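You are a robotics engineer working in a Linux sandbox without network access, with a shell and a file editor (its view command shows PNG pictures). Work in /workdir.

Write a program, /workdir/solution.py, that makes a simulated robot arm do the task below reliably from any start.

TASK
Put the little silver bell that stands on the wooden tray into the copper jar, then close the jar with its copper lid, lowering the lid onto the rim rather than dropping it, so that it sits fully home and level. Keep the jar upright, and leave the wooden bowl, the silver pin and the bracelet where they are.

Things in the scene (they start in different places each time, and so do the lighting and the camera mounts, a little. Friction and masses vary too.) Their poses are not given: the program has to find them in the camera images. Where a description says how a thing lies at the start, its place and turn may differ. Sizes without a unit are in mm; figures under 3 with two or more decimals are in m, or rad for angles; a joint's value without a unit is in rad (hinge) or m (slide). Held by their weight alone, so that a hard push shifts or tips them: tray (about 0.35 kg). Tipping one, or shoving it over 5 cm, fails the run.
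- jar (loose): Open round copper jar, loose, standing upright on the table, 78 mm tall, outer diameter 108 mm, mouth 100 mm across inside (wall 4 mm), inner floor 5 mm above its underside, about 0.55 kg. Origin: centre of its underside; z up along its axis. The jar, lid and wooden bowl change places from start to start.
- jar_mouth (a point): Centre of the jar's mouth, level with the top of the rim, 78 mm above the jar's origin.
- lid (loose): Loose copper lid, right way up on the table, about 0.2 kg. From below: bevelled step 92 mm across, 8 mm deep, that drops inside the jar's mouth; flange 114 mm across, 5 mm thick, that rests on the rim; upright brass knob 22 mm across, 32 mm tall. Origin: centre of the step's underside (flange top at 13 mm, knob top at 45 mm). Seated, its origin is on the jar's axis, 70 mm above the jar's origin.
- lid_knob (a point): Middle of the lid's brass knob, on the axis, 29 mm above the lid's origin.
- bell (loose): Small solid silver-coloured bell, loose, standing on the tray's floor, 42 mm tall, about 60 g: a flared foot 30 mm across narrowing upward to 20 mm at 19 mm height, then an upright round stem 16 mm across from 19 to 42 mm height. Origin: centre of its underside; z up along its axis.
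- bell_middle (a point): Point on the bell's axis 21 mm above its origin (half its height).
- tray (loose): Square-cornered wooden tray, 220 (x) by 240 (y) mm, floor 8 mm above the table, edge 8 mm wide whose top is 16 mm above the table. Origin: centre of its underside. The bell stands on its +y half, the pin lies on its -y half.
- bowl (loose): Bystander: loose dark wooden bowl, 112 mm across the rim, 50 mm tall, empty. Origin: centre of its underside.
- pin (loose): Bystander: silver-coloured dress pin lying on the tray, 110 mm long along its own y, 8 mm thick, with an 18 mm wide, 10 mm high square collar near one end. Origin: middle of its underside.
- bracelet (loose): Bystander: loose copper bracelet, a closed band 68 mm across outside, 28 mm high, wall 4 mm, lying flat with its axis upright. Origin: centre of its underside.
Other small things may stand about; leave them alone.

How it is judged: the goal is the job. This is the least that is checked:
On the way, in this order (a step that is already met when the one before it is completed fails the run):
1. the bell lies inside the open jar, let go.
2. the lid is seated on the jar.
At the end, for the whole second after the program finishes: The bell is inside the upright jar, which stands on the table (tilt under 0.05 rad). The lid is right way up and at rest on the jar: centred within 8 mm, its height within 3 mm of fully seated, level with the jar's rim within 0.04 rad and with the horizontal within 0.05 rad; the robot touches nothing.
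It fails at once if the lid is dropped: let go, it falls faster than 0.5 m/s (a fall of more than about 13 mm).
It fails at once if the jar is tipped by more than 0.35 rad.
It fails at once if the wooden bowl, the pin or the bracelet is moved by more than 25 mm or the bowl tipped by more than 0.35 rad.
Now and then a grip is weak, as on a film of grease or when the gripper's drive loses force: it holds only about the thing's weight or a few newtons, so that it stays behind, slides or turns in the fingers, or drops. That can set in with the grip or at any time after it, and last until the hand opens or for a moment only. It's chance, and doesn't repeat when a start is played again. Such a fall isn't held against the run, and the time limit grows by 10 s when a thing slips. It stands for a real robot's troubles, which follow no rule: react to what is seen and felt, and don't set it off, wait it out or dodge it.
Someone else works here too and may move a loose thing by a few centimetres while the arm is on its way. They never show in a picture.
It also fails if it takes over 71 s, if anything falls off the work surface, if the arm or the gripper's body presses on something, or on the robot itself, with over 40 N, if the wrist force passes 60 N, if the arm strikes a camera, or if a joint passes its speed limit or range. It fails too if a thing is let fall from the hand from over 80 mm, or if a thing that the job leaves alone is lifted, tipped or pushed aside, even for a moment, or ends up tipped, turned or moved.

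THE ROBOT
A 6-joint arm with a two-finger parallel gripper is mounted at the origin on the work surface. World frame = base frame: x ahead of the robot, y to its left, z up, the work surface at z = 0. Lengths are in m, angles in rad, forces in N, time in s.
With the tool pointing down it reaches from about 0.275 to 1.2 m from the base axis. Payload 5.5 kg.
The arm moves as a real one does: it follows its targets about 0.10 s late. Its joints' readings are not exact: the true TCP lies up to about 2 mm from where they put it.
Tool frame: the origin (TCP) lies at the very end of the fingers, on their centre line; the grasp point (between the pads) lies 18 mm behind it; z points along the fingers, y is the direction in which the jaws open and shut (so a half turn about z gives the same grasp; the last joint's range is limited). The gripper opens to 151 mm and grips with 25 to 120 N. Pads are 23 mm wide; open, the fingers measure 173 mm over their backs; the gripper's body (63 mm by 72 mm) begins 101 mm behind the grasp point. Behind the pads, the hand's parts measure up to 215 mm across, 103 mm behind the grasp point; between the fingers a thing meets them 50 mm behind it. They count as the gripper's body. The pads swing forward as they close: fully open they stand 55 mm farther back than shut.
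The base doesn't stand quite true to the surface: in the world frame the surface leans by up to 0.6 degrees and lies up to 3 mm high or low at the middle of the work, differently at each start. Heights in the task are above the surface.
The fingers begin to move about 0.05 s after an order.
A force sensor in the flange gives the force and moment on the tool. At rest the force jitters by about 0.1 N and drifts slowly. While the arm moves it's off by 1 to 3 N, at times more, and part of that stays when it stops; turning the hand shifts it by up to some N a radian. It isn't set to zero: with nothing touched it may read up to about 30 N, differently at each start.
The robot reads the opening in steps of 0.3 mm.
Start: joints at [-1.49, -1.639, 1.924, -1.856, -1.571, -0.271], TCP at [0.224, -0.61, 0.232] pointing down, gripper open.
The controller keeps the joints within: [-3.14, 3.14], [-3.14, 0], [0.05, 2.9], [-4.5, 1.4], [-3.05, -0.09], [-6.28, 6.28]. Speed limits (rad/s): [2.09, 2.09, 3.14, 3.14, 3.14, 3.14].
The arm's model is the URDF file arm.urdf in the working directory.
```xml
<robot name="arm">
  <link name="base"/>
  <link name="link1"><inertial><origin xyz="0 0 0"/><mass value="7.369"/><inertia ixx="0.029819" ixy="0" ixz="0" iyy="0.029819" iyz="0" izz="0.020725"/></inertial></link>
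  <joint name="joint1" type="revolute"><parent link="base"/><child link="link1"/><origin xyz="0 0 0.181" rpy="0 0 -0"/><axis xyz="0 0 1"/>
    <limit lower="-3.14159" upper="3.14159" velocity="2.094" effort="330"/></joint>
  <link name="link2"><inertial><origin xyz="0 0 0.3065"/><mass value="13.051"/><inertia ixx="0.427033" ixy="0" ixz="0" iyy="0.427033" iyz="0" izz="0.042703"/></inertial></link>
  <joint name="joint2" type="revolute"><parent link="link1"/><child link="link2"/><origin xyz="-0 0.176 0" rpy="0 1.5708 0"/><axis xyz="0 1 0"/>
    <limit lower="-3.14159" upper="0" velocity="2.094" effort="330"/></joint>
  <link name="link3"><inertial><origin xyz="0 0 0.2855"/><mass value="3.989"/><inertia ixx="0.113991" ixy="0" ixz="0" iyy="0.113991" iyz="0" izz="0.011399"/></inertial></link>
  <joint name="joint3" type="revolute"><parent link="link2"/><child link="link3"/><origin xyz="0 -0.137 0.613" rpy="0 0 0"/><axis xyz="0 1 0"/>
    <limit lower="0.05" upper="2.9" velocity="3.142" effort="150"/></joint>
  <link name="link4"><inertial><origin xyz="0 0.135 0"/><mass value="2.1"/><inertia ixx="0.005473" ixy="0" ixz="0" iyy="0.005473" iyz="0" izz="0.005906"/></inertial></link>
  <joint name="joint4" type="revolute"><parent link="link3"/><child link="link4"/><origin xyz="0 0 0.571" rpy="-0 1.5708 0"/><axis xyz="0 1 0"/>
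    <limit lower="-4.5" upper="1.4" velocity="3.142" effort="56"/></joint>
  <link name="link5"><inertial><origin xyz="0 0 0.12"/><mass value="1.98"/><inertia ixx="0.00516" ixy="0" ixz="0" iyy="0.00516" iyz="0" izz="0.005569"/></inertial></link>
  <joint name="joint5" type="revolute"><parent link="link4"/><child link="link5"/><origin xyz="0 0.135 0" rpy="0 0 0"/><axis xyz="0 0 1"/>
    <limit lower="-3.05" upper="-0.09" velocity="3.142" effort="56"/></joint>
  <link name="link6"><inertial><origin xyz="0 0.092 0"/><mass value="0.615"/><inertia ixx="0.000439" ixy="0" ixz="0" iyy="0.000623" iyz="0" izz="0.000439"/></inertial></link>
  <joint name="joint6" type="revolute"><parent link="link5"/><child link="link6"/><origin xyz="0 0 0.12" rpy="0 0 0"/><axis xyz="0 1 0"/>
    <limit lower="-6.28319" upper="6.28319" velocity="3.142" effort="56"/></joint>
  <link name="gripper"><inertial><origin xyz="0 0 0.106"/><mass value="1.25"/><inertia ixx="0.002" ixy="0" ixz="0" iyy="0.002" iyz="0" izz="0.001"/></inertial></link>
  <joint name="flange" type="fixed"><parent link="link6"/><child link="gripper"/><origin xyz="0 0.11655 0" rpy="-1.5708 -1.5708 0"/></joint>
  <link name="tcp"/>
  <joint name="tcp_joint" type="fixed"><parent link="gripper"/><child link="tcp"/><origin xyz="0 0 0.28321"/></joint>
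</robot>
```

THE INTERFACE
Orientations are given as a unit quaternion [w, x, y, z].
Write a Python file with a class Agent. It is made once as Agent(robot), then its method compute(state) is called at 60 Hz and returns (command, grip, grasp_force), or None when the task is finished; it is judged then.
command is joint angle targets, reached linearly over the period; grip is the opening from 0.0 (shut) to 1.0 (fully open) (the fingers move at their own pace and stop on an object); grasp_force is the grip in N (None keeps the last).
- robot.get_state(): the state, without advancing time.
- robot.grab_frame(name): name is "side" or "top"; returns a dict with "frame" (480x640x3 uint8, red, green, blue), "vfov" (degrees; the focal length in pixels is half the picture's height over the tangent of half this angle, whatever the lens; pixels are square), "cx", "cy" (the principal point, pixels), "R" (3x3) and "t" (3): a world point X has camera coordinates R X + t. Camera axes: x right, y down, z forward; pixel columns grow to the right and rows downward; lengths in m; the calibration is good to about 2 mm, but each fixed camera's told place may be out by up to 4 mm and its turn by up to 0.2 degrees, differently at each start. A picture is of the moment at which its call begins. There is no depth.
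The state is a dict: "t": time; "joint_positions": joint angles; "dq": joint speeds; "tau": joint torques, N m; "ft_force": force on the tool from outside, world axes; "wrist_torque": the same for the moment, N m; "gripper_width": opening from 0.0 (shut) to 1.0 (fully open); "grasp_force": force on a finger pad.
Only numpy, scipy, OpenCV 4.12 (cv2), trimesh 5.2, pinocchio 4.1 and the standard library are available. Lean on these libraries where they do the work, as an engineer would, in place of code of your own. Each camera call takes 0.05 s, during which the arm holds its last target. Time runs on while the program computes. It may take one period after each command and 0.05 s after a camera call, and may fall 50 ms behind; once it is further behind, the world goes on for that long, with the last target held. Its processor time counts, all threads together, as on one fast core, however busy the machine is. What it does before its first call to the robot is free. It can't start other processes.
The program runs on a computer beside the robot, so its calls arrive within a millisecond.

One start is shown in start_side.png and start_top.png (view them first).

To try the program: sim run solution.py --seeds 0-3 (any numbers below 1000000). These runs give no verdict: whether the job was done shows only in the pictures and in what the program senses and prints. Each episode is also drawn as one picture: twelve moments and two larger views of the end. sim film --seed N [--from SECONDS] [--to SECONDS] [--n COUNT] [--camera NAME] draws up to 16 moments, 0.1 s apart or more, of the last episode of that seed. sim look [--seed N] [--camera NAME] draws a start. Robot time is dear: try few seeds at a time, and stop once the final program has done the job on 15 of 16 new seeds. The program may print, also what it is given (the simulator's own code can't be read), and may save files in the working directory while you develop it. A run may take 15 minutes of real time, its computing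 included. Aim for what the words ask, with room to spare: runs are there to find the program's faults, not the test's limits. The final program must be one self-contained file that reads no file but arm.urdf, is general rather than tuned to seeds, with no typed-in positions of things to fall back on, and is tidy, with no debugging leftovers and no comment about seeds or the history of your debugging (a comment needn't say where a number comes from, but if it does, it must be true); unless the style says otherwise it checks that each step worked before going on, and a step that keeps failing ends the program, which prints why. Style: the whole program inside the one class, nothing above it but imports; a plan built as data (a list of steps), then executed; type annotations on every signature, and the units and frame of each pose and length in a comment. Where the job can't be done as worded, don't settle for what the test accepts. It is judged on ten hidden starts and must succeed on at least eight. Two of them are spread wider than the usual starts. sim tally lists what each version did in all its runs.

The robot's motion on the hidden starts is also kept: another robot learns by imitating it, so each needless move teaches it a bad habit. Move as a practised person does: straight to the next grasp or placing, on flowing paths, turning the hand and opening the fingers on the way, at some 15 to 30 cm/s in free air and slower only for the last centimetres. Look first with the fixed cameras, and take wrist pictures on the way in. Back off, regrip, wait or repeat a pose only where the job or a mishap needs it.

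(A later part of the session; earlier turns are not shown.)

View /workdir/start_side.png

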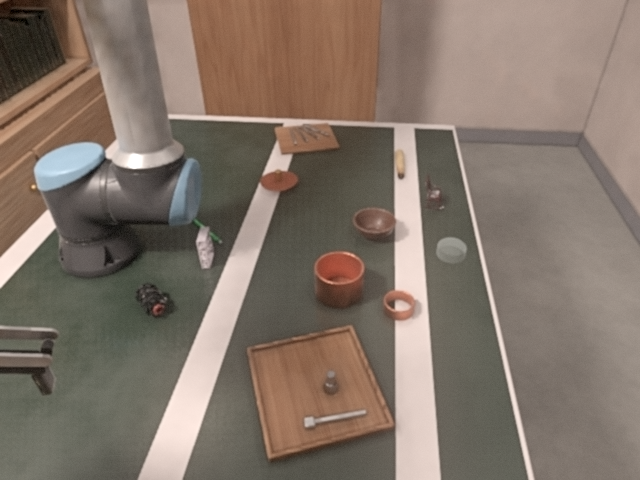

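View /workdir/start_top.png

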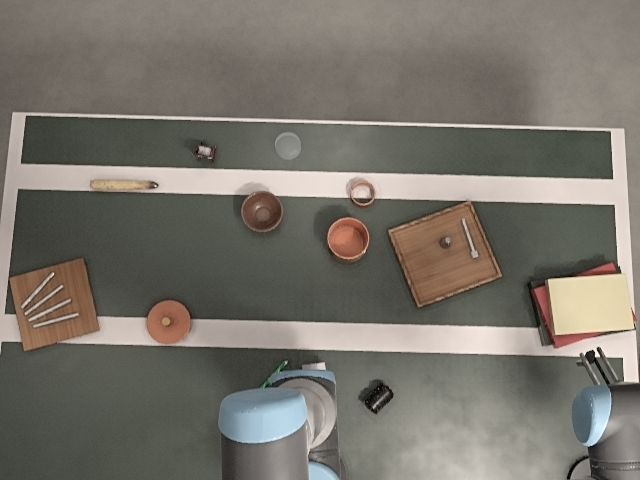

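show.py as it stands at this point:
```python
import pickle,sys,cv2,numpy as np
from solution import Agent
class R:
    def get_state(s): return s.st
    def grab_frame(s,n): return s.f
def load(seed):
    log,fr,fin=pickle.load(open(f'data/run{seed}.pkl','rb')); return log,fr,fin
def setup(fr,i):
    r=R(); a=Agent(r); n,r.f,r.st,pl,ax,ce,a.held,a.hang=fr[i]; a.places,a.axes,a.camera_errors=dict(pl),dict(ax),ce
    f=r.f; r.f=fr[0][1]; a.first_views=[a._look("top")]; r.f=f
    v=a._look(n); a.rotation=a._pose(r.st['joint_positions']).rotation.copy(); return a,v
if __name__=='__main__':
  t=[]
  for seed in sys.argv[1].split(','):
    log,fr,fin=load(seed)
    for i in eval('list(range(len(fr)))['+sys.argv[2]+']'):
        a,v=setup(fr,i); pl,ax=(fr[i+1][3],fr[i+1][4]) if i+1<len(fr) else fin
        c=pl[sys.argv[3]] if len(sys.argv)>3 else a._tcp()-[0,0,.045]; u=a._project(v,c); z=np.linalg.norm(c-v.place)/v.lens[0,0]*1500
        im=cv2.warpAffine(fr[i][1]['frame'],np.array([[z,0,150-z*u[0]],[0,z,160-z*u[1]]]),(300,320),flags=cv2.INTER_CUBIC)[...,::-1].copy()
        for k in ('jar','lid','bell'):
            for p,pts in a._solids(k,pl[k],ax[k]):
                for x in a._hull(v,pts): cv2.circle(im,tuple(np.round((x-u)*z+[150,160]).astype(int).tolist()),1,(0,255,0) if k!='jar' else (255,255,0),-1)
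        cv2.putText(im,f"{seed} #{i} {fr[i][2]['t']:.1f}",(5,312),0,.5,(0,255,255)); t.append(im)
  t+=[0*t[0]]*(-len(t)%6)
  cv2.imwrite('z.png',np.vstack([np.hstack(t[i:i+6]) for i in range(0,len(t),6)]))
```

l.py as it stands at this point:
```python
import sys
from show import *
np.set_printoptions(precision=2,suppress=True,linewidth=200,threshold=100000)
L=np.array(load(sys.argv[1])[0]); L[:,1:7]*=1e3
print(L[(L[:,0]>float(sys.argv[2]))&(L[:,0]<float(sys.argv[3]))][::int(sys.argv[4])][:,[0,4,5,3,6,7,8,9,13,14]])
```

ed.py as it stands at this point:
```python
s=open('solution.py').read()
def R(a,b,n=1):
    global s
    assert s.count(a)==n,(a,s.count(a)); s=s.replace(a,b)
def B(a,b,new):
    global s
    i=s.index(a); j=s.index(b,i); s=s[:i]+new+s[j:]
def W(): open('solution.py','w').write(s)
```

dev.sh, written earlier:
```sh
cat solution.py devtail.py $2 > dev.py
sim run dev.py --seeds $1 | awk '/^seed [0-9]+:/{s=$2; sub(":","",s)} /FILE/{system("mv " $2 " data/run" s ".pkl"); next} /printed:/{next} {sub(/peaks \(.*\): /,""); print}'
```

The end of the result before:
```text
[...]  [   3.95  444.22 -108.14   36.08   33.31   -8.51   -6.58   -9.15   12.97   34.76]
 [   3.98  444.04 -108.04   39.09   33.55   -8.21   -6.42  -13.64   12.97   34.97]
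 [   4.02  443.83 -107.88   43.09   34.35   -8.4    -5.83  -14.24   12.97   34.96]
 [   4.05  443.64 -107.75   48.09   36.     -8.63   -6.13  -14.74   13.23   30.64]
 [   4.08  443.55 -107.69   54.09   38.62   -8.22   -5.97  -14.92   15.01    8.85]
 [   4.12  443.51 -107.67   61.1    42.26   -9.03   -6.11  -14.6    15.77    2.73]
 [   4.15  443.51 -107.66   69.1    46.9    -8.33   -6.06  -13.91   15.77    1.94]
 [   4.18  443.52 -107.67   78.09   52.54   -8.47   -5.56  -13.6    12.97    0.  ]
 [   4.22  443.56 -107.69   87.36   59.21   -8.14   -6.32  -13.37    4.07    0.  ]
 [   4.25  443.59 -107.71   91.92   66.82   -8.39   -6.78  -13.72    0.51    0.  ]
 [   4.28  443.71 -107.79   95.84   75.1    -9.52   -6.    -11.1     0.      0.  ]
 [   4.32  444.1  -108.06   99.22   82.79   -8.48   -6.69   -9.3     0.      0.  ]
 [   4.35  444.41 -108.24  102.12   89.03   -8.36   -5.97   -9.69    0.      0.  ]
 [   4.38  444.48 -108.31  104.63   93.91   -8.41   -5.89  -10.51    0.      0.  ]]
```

```bash
cd /workdir; cat >> devtail.py <<'E'
    def _refine_pose(s,v,k):
        r=super()._refine_pose(v,k); print('%.1f refine'%s.state['t'],k,s.places[k]*1e3,s.axes[k]*100,'%.2f'%r); return r
    def _halt(s):
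        super()._halt()
        if np.linalg.norm((s.wrenches[-1]-s.tare)[:3])>18:
            fn='data/r%d.pkl'%_tm.time_ns(); print('FILE',fn); _pk.dump((s.log,s.robot.fr,(s.places,s.axes)),open(fn,'wb'))
E
cat > inj_bell.py <<'E'
    def inject(s,o,st):
        if s.inj is None and s.held=='bell':
            if s.phase is None: s.phase=s.rng.uniform(.085,.10) if s.rng.random()<.5 else -s.rng.uniform(.10,.2)
            if (s.phase>0 and s._tcp()[2]>s.phase-.02) or (s.phase<0 and np.linalg.norm((s._tcp()-s.places['bell'])[:2])>-s.phase): s.inj=st['t']; print('INJECT',s.phase)
        if s.inj and st['t']<s.inj+.16: return o[0],.16,o[2]
        return o
E
bash dev.sh 12-15 inj_bell.py
```

```text
seed 12: ran (22.88 s, 0.35 s of it while the program computed)
  {'wrist_N': 17.72, 'joint_speed': 0.34}
    2.4 track bell [ 1.3 -1.2] 0.42 False 
    hand [-1.4  3.1  3.9] 0.45 jar shift [ 1.4 -2.6 -0.6]
    INJECT -0.18162347028054343
    5.2 s, carry bell: the bell slipped out of the fingers
    8.1 track jar [0. 0.] 0.51 False 
    8.1 refine bell [621.3  37.8  24. ] [-50.5 -83.5 -21.9] 0.37
    8.5 refine bell [621.1  38.   23.9] [-49.8 -83.8 -22.4] 0.37
    home? bell [-62.5 -94.3  24.2] [-49.8 -83.8 -22.4]
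    13.7 track jar [0.6 1.9] 0.41 False 
    14.7 touch bell 8.9 [-1.7  0.6  3.1] w 28.0
    16.6 track lid [ 0.  -1.2] 0.52 False 
    topjar [ 1.3 -1.9  0. ] 0.50
    19.4 track jar [0.  1.9] 0.40 False [ -0.6   0.  -21. ]
    20.7 touch lid 1.6 [-4.3  0.1 13.6] w 18.6
    final [0.  3.1 0. ] 0.50
    Done: the bell is in the jar and the lid is seated.
seed 13: ran (29.17 s, 0.49 s of it while the program computed)
  {'wrist_N': 13.91, 'joint_speed': 0.32}; upsets: ['jar was moved 32 mm at 18.5 s']
    2.4 track bell [ 1.2 -1.2] 0.44 False 
    hand [-0.2  1.9  2.4] 0.42 jar shift [ 0.5 -1.7 -0.7]
    INJECT 0.08504177868758254
    4.3 s, carry bell: the bell slipped out of the fingers
    7.1 track jar [0.  0.6] 0.60 False 
    7.1 refine bell [ 422.1 -421.2   23.7] [  0.6  97.8 -20.8] 0.36
    7.5 refine bell [ 422.1 -421.2   23.9] [  0.6  97.8 -20.9] 0.36
    home? bell [-220.5 -648.2   23.9] [  0.6  97.8 -20.9]
    10.5 s, grip bell: the grip does not tighten
    13.7 track jar [0. 0.] 0.60 False 
    13.7 refine bell [ 523.6 -308.5   -5.7] [-0.7  6.1 99.8] 0.33
    14.1 refine bell [ 523.1 -309.1   -6.5] [ 0.1  8.3 99.7] 0.34
    home? bell [-119.5 -536.1   -6.5] [ 0.1  8.3 99.7]
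    15.8 track bell [ 1.8 -1.2] 0.29 False 
    19.5 track jar [-17.5 -28.8] 0.45 True 
    21.7 touch bell -7.1 [-0.7  0.6  3.3] w 24.9
    23.2 track lid [0.6 0.6] 0.61 False 
    topjar [0.  1.3 0. ] 0.47
    25.7 track jar [ 0.  -1.8] 0.41 False [  0.   0. -21.]
    27.0 touch lid 0.3 [-1.5  0.2 12.1] w 18.6
    final [ 0.6 -1.8  0. ] 0.65
    Done: the bell is in the jar and the lid is seated.
seed 14: stopped at 15.57 s: the arm or the gripper's body pressed on something with over 40 N (gripper body on jar_c8) (15.57 s, 0.34 s of it while the program computed)
  {'wrist_N': 18.84, 'joint_speed': 0.53}
    2.4 track bell [-1.2  1.2] 0.36 False 
    hand [-2.1  1.4  1.9] 0.42 jar shift [ 1.8 -0.3 -0.9]
    INJECT -0.16893352565760483
    5.2 s, carry bell: the bell slipped out of the fingers
    8.0 track jar [0.  0.6] 0.58 False 
    8.0 refine bell [678.7 -65.9  18.4] [-89.9 -41.  -15.6] 0.45
    8.3 refine bell [678.8 -66.   18.5] [-90.2 -40.5 -15.1] 0.45
    home? bell [ 144.6 -317.    20.8] [-90.2 -40.5 -15.1]
    14.3 track jar [-0.6 -0.6] 0.41 False 
    15.5 touch bell 5.4 [ 2.2 -1.4  2.6] w 26.7
seed 15: ran (39.7 s, 0.8 s of it while the program computed)
  {'wrist_N': 31.94, 'joint_speed': 0.39}
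    2.0 track bell [ 0.6 -1.3] 0.43 False 
    hand [-2.4  4.1  5.4] 0.41 jar shift [ 2.5 -4.1 -0.9]
    INJECT -0.12454183344819708
    4.6 s, carry bell: the bell slipped out of the fingers
    7.3 track jar [0.6 0.6] 0.55 False 
    7.3 refine bell [ 341.6 -271.3   16.2] [ 3.3  0.9 99.9] 0.38
    7.7 refine bell [ 341.5 -271.3   16.1] [ 3.2  0.4 99.9] 0.38
    home? bell [-100.2 -503.2   17.9] [ 3.2  0.4 99.9]
    8.5 track bell [72.4 52.6] 0.31 True 
    10.6 s, grip bell: the grip does not tighten
    13.6 track jar [0.6 0.6] 0.54 False 
    13.6 refine bell [ 235.3 -182.9   36.7] [ -1.9 -99.7  -7.7] 0.43
    13.9 refine bell [ 235.3 -182.9   36.7] [ -1.9 -99.7  -7.7] 0.43
    home? bell [-206.7 -415.1   38.5] [ -1.9 -99.7  -7.7]
    16.9 s, reach bell: nothing to be felt underneath
    20.1 track jar [0. 0.] 0.53 False 
    20.1 refine bell [ 471.6 -127.4   10.6] [ 47.4  86.3 -17.6] 0.37
    20.4 refine bell [ 471.7 -127.5   10.7] [ 46.8  86.7 -17.1] 0.37
    home? bell [  29.7 -359.7   12.5] [ 46.8  86.7 -17.1]
    26.7 track jar [-1.9  2.5] 0.36 False 
    28.2 touch bell 0.6 [-1.5  0.3  6.4] w 13.0
    30.4 track lid [0.  3.7] 0.55 False 
    topjar [ 1.2 -0.6  0. ] 0.50
    32.0 s, carry lid: the lid slipped out of the fingers
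    home? lid [ 135.6 -291.3   -0.5] [  0.   0. 100.]
    33.3 track lid [ 0.  -0.6] 0.55 False 
    topjar [ 0.  -0.6  0. ] 0.50
    36.3 track jar [-1.9  1.8] 0.34 False [  0.   0. -21.]
    37.5 touch lid 2.6 [-3.1  0.7 13.9] w 18.3
    final [1.2 0.  0. ] 0.43
    Done: the bell is in the jar and the lid is seated.
seed 12 drawn, picture: /workdir/pics/film_93_12.png
seed 13 drawn, picture: /workdir/pics/film_93_13.png
seed 14 drawn, picture: /workdir/pics/film_93_14.png
seed 15 drawn, picture: /workdir/pics/film_93_15.png
4 run
```

```bash
cd /workdir; python3 show.py 12,13,15 4:16 bell; cat > f.py <<'E'
from show import *
t=[]
for seed,idx in ((13,(4,8)),(15,(4,9))):
    log,fr,fin=load(seed)
    for i in idx: t.append(np.hstack([fr[i][1]['frame'][120:,:,::-1],fr[i+1][1]['frame'][120:,:,::-1]]))
cv2.imwrite('z2.png',np.vstack(t))
E
python3 f.py; python3 l.py 13 9.0 10.6 5
```

View /workdir/z.png

View /workdir/z2.png

```text
[[   9.01  422.21 -390.78   12.31   13.84   -2.87   37.3    10.5    50.1     0.  ]
 [   9.09  422.22 -390.82   11.14   12.66   -3.08   37.39   10.39   50.1     0.  ]
 [   9.18  422.25 -390.84    9.97   11.52   -3.26   37.55   10.5    50.1     0.  ]
 [   9.26  422.4  -391.01   11.96   10.57   -4.98   41.37   25.23   50.1     7.7 ]
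 [   9.34  422.28 -390.91   14.87   11.46   -3.51   37.33    9.31   50.1     0.  ]
 [   9.43  422.21 -390.81   16.8    13.91   -3.32   37.61   10.32   50.1     0.  ]
 [   9.51  422.29 -390.91   16.84   16.09   -3.06   37.18   10.42   50.1     0.  ]
 [   9.59  422.33 -390.96   16.84   16.82   -3.12   37.36   10.16   46.29    0.  ]
 [   9.68  422.28 -390.88   16.84   16.87   -3.02   37.3    10.04   33.06    0.  ]
 [   9.76  422.26 -390.85   16.84   16.85   -3.02   37.25   10.22   19.58    0.  ]
 [   9.84  422.25 -390.86   16.84   16.85   -2.84   37.24   10.02    6.36    0.  ]
 [   9.93  422.25 -390.86   16.84   16.85   -3.05   37.19   10.16    0.      0.  ]
 [  10.01  422.25 -390.85   16.84   16.84   -3.03   37.35   10.05    0.      0.  ]
 [  10.09  422.25 -390.87   16.84   16.85   -3.04   37.28   10.08    0.      0.  ]
 [  10.18  422.25 -390.87   16.84   16.86   -2.99   37.33   10.02   -0.      0.  ]
 [  10.26  422.25 -390.85   16.84   16.84   -2.97   37.47   10.25   -0.      0.  ]
 [  10.34  422.25 -390.86   16.84   16.84   -2.96   37.39   10.44    0.      0.  ]
 [  10.43  422.25 -390.85   16.84   16.84   -2.85   37.12   10.01   -0.      0.  ]
 [  10.51  422.25 -390.85   16.84   16.84   -3.06   37.26   10.16   -0.      0.  ]
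 [  10.59  422.25 -390.84   16.84   16.84   -2.91   37.27   10.2     1.53    0.  ]]
```

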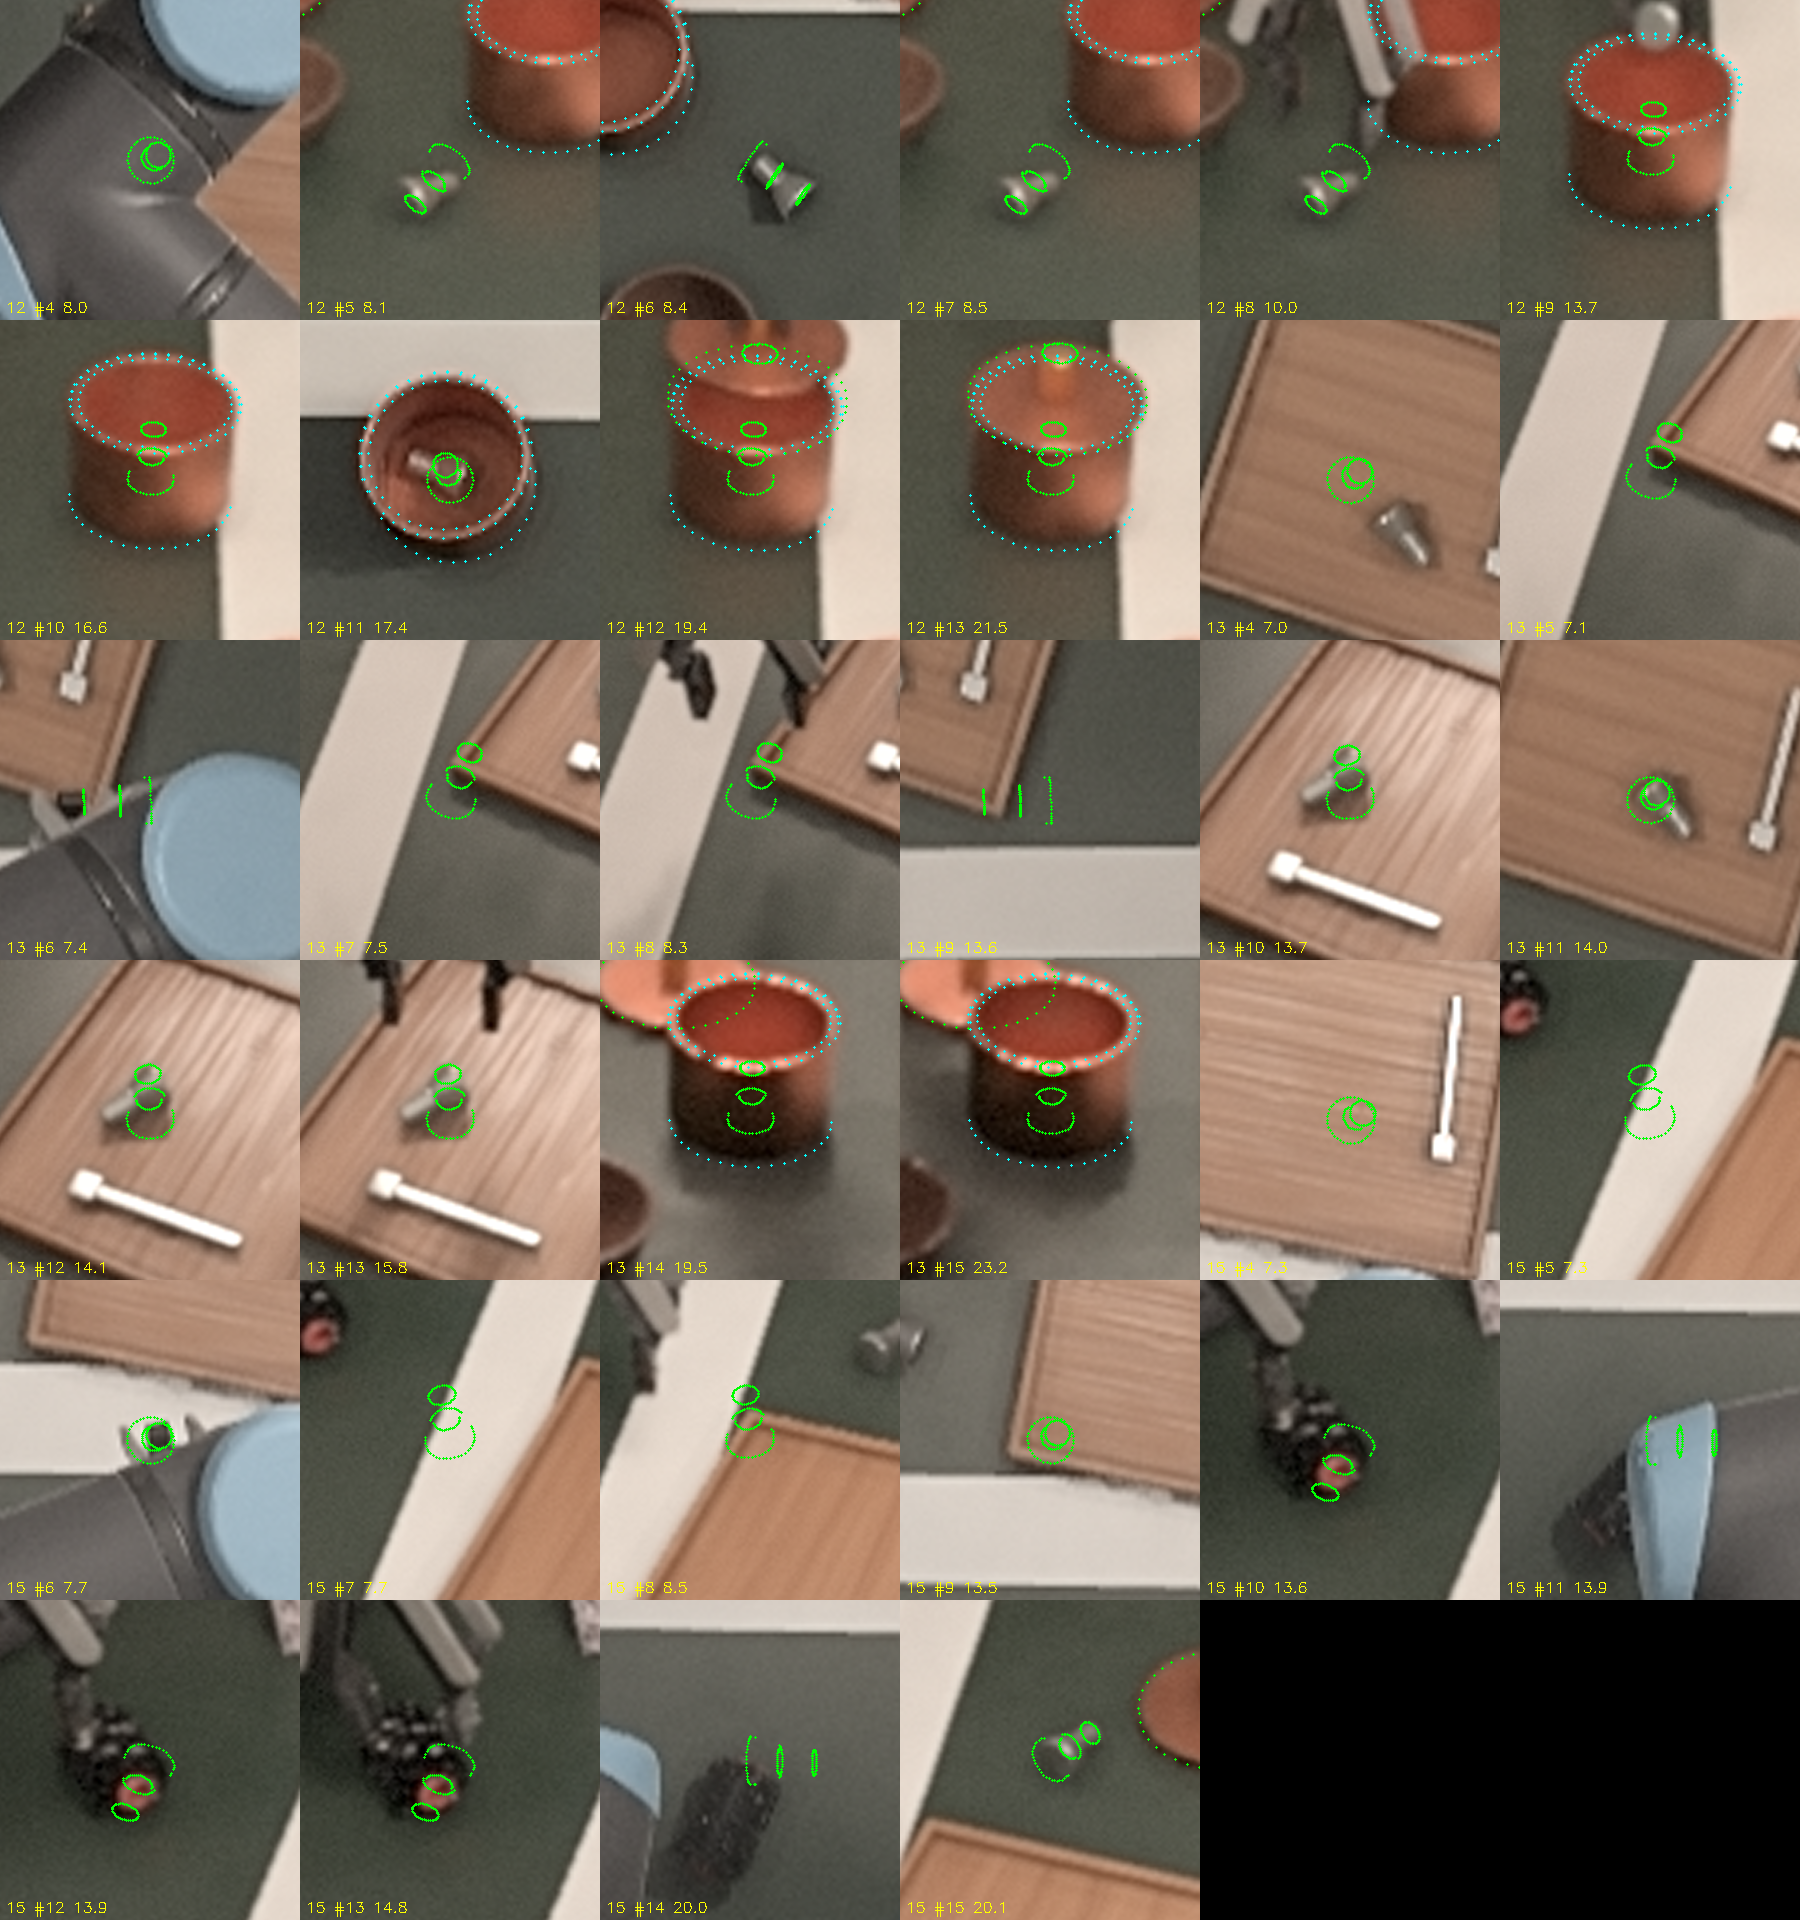

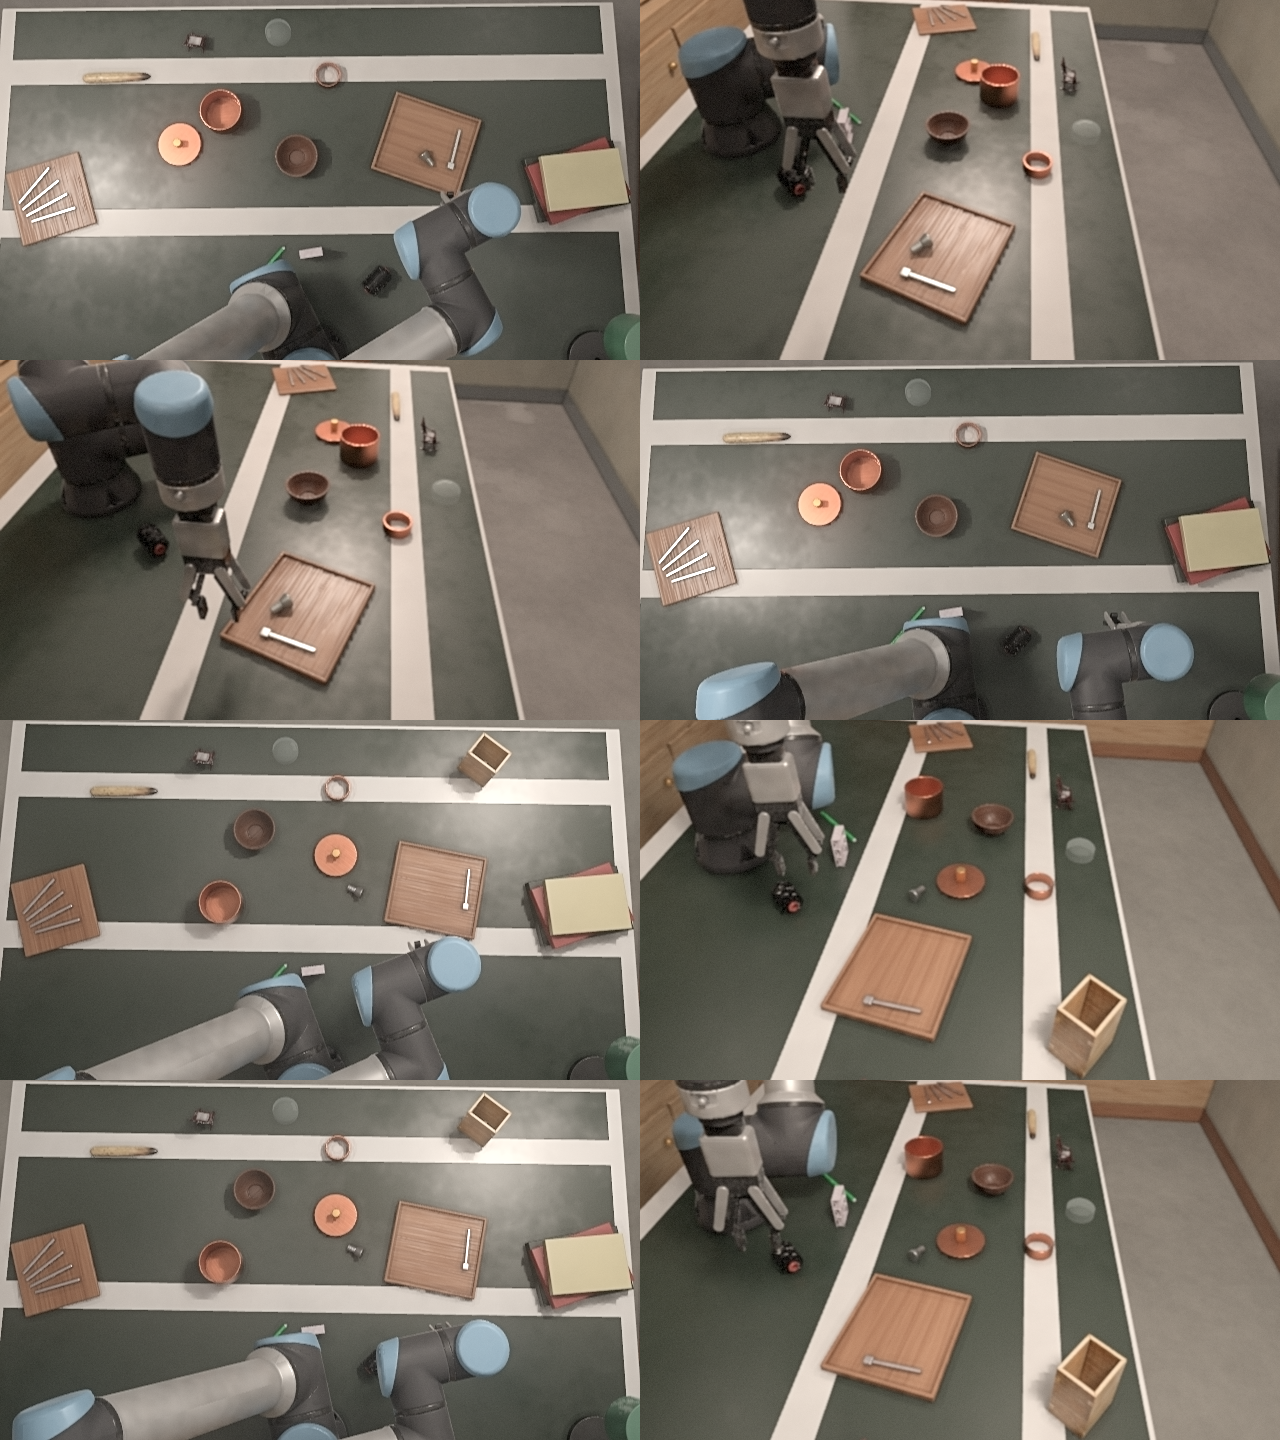

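```bash
cd /workdir; for i in 12 13 15; do cp data/run$i.pkl data/runb$i.pkl; done; cat > p.py <<'E'
from ed import *
R('''        edges = cv2.merge([cv2.Sobel(image, -1, 1, 0, scale=1 / 8),
                           cv2.Sobel(image, -1, 0, 1, scale=1 / 8)])
''','')
R('''shot["t"], image, edges)
''','''shot["t"], image, self._slopes(image))

    @staticmethod
    def _slopes(image: np.ndarray) -> np.ndarray:
        return cv2.merge([cv2.Sobel(image, -1, 1, 0, scale=1 / 8),
                          cv2.Sobel(image, -1, 0, 1, scale=1 / 8)])
''')
B('    def _search(','    def _is_possible','''    def _changes(self) -> list[Agent.View]:
        """New top and side views that show, in place of redness, what was not there at first.

        Shadows and the arm itself are left out.
        """
        views = []
        for first in self.first_views:
            view = self._look(first.camera)
            (red, bright), (old_red, old_bright) = cv2.split(view.image), cv2.split(first.image)
            tint = red / (bright + 10) - old_red / (old_bright + 10)
            gain = np.log((bright + 10) / (old_bright + 10))
            new = (abs(tint) / (0.08 + 0.5 * abs(old_red) / (old_bright + 10))
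                   + np.maximum(gain - 0.05, 0) / 0.4 + np.maximum(-gain - 0.5, 0) / 0.4)
            image = cv2.merge([40 * np.clip(new - 0.2, 0, 0.8), bright - old_bright])
            clear = 1 - self._arm_mask(view)[..., None]
            views.append(view._replace(image=image * clear, edges=self._slopes(image) * clear))
        return views

    def _arm_mask(self, view: Agent.View) -> np.ndarray:
        """A mask of the pixels that the arm may fill."""
        tool = self._pose(np.asarray(self.state["joint_positions"]))
        chain = [joint.translation for joint in self.data.oMi][2:]
        chain += [tool.act(-back * self.UP) for back in (self.TOOL_LENGTH, 0.03)]
        mask = np.zeros(view.image.shape[:2], np.uint8)
        for start, end, radius in zip(chain, chain[1:], (0.16, 0.1, 0.09, 0.09, 0.08, 0.075)):
            for point in np.linspace(start, end, 12):
                depth = max((point - view.place) @ view.turn[2], 0.2)  # m
                cv2.circle(mask, self._project(view, point).astype(int).tolist(),
                           round(radius * view.lens[0, 0] / depth), 1, -1)
        return mask

    def _silhouette(self, thing: str, place: np.ndarray,
                    axis: np.ndarray) -> list[tuple[Agent.Part, np.ndarray]]:
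        """The outline of a thing in a pose (m, world), as it shows among the changes."""
        body, *rest = [points for _, points in self._solids(thing, place, axis)]
        if thing == "bell":
            return [(self.NEWCOMER, np.vstack([body, *rest]))]
        return [(self.NEWCOMER, body), (self.Part((), 0, 0, 0.0, 16), *rest)]

    def _search(self, thing: str, spot: np.ndarray) -> None:
        """Finds a thing that was lost at `spot` (m, world), in whatever pose it has landed."""
        views = top, _ = self._changes()
        tilts, heights = {"bell": ((1.74,), np.arange(-0.003, 0.025, 0.004)),
                          "lid": ((0.2, 0.45, 0.7), np.arange(0.0, 0.09, 0.006))}[thing]  # rad, m
        axes = [self.UP] + [Rotation.from_euler("yz", (tilt, heading)).apply(self.UP) for tilt in tilts
                            for heading in np.arange(0, 2 * np.pi, 0.3 / np.sqrt(np.sin(tilt)))]
        best, found = self.SEEN, None
        for centre in self._new_spots(top, thing, spot):
            pixel = self._project(top, centre)
            judges = self._judges(views, thing, centre)
            shifts = np.vstack([self._unproject(top, pixel, centre[2] + height) - centre
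                                + self._grid(0.009, 0.003, np.eye(3)[:2]) for height in heights])
            for axis in axes:
                origin = centre - 0.013 * axis
                solids = self._silhouette(thing, origin, axis)
                scores = np.mean([self._score(view, solids, shifts) for view in judges], axis=0)
                scores *= self._is_possible(thing, solids[0][1][::5] + shifts[:, None])
                if scores.max() > best:
                    best, found = scores.max(), (origin + shifts[scores.argmax()], axis)
        if found is None:
            raise self.Fault(f"the {thing} is not in sight")
        self.places[thing], self.axes[thing] = found
        self._refine_pose(views, thing)

''')
B('    def _new_spots(','    def _judges','''    def _new_spots(self, top: Agent.View, thing: str, spot: np.ndarray) -> list[np.ndarray]:
        """Points (m, world) around `spot`, just above the surface, where the thing may be."""
        ground = np.r_[spot[:2], self.surface @ (*spot[:2], 1)]
        shifts = self._grid(0.28, 0.004, np.eye(3)[:2])
        size = round(np.sqrt(len(shifts)))
        scores = self._score(top, self._silhouette(thing, ground, self.UP)[:1], shifts)
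        peaks = self._peaks(cv2.GaussianBlur(scores.reshape(size, size), (0, 0), 1.0), 9,
                            4 if thing == "bell" else 2)
        return [ground + shifts[row * size + column] + 0.013 * self.UP for column, row in peaks]

''')
R('''            solids = self._solids(thing, self.places[thing], self.axes[thing])
            return 0.001''','''            solids = self._silhouette(thing, self.places[thing], self.axes[thing])
            return 0.001''')
R("    LOADS = {","    NEWCOMER = Part((), 1, 0, 0.6, 56)\n    LOADS = {")
R('''            views = [self._look("top"), self._look("side")]
            score = self._refine_pose(views, thing)
            if score < self.SEEN:''','''            if self._refine_pose(self._changes(), thing) < self.SEEN:''')
R('''        yield from self._pause(0.2)
        self._search(thing, spot)''','''        yield from self._pause(0.15)
        self._track(self._look("top"), "jar")
        self._search(thing, spot)''')
R('''            if self.state["t"] > deadline:
                raise self.Fault("the grip does''','''            if self.state["t"] > deadline or self._width() < 0.004:
                raise self.Fault("the grip does''')
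# wide grips
R('''else load.hold) * self.UP
''','''else load.hold) * self.UP
        if self._is_too_wide():
            self.hang = -(self.JAR_HEIGHT - load.rest - self.SLIM_LENGTH) * self.UP
''')
R('''        for _ in range(5):
            yield from self._touch''','''        if self._is_too_wide():
            yield from self._glide([self._home(thing)])
            return
        for _ in range(5):
            yield from self._touch''')
R('''    def _is_home(''','''    def _is_too_wide(self) -> bool:
        """Whether the bell is held by its foot, so that only the fingertips may enter the jar."""
        return self.held == "bell" and self._width() > 0.018

    def _is_home(''')
R("    TOOL_LENGTH =","    SLIM_LENGTH = 0.036   # m of the fingertips, below the knuckles\n    TOOL_LENGTH =")
R("self._width() + 0.008)","self._width() + 0.006)")
B('        yield from self._glide(self._arch(goal, gate, -turn','    def _grip','''        opening = self.NARROW if self._is_lying(thing) else load.open
        yield from self._glide(self._arch(goal, gate, -turn[:, 2]), turn, opening, leave=gate)
        if self._is_lying(thing):
            yield from self._glide([goal + load.creep * self.UP], end_speed=self.CREEP_SPEED)
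            yield from self._touch(goal[2] - 0.02)
            yield from self._glide([self.position + (self._swing(opening) + 0.002) * self.UP])
        else:
            self._track(self._look("side"), thing)
            yield from self._glide(self._swerve(self._grasp_pose(thing)[0], gate, -turn[:, 2]))

''')
R("    FINGER_LINK =","    NARROW = 0.038        # m, opening for a bell that lies on its side\n    FINGER_LINK =")
W()
E
python3 p.py; cat > rs.py <<'E'
from show import *
import time
np.set_printoptions(precision=2,suppress=True)
t=[]
for seed in sys.argv[2:]:
    k=sys.argv[1]; log,fr,fin=load(seed); last=0
    for i in range(2,len(fr)-1):
        if fr[i][0]=='top' and fr[i+1][0]=='side' and fr[i+1][2]['t']-fr[i][2]['t']<.2 and fr[i][2]['t']>last+2:
            last=fr[i][2]['t']; a,v=setup(fr,i); r=a.robot
            r.grab_frame=lambda n:fr[n=='side'][1]; a.first_views=[a._look('top'),a._look('side')]
            r.grab_frame=lambda n:fr[i+(n=='side')][1]
            L=np.array(log); spot=L[np.searchsorted(L[:,0],last-2.5),4:7]; t0=time.process_time()
            try: a._search(k,spot)
            except a.Fault as e: print(seed,i,e)
            t0=time.process_time()-t0; V=a._changes(); sc=a._refine_pose(V,k); p,ax=a.places[k],a.axes[k]
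            alt=0
            if k=='bell':
                a.places[k]=p+.042*ax*[1,1,0]; a.axes[k]=ax*[-1,-1,1]; alt=a._refine_pose(V,k)
            print(seed,i,p*1e3,ax,'%.2f flipped %.2f  %.2fs'%(sc,alt,t0))
            for j,v in enumerate(V):
              for src in (fr[i+j][1]['frame'][...,::-1],cv2.cvtColor((v.image[...,0]*7).astype(np.uint8),8)):
                u=a._project(v,p+.02*ax); z=5 if k=='bell' else 2.5
                im=cv2.warpAffine(src,np.array([[z,0,100-z*u[0]],[0,z,100-z*u[1]]]),(200,200),flags=cv2.INTER_CUBIC).copy()
                for _,pts in a._silhouette(k,p,ax): cv2.polylines(im,[np.round((a._hull(v,pts)-u)*z+100).astype(np.int32)],True,(0,255,0))
                t.append(im)
t+=[0*t[0]]*(-len(t)%8)
cv2.imwrite('z.png',np.vstack([np.hstack(t[i:i+8]) for i in range(0,len(t),8)]))
E
OMP_NUM_THREADS=1 python3 rs.py bell b12 b13 b15
```

View /workdir/z.png

```text
b12 4 [597.25  10.37  16.08] [ 0.64  0.71 -0.3 ] 0.49 flipped 0.38  0.27s
b13 4 [ 553.44 -283.49    8.34] [0.02 0.   1.  ] 0.61 flipped 0.61  0.23s
b13 9 [ 553.48 -283.4     7.74] [0.01 0.01 1.  ] 0.61 flipped 0.61  0.23s
b15 4 [ 462.78 -347.16    5.18] [ 0.04 -0.04  1.  ] 0.60 flipped 0.60  0.23s
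b15 9 [ 462.77 -347.22    5.2 ] [ 0.04 -0.04  1.  ] 0.60 flipped 0.60  0.23s
b15 14 [ 462.79 -347.2     5.12] [ 0.03 -0.04  1.  ] 0.60 flipped 0.60  0.22s
```

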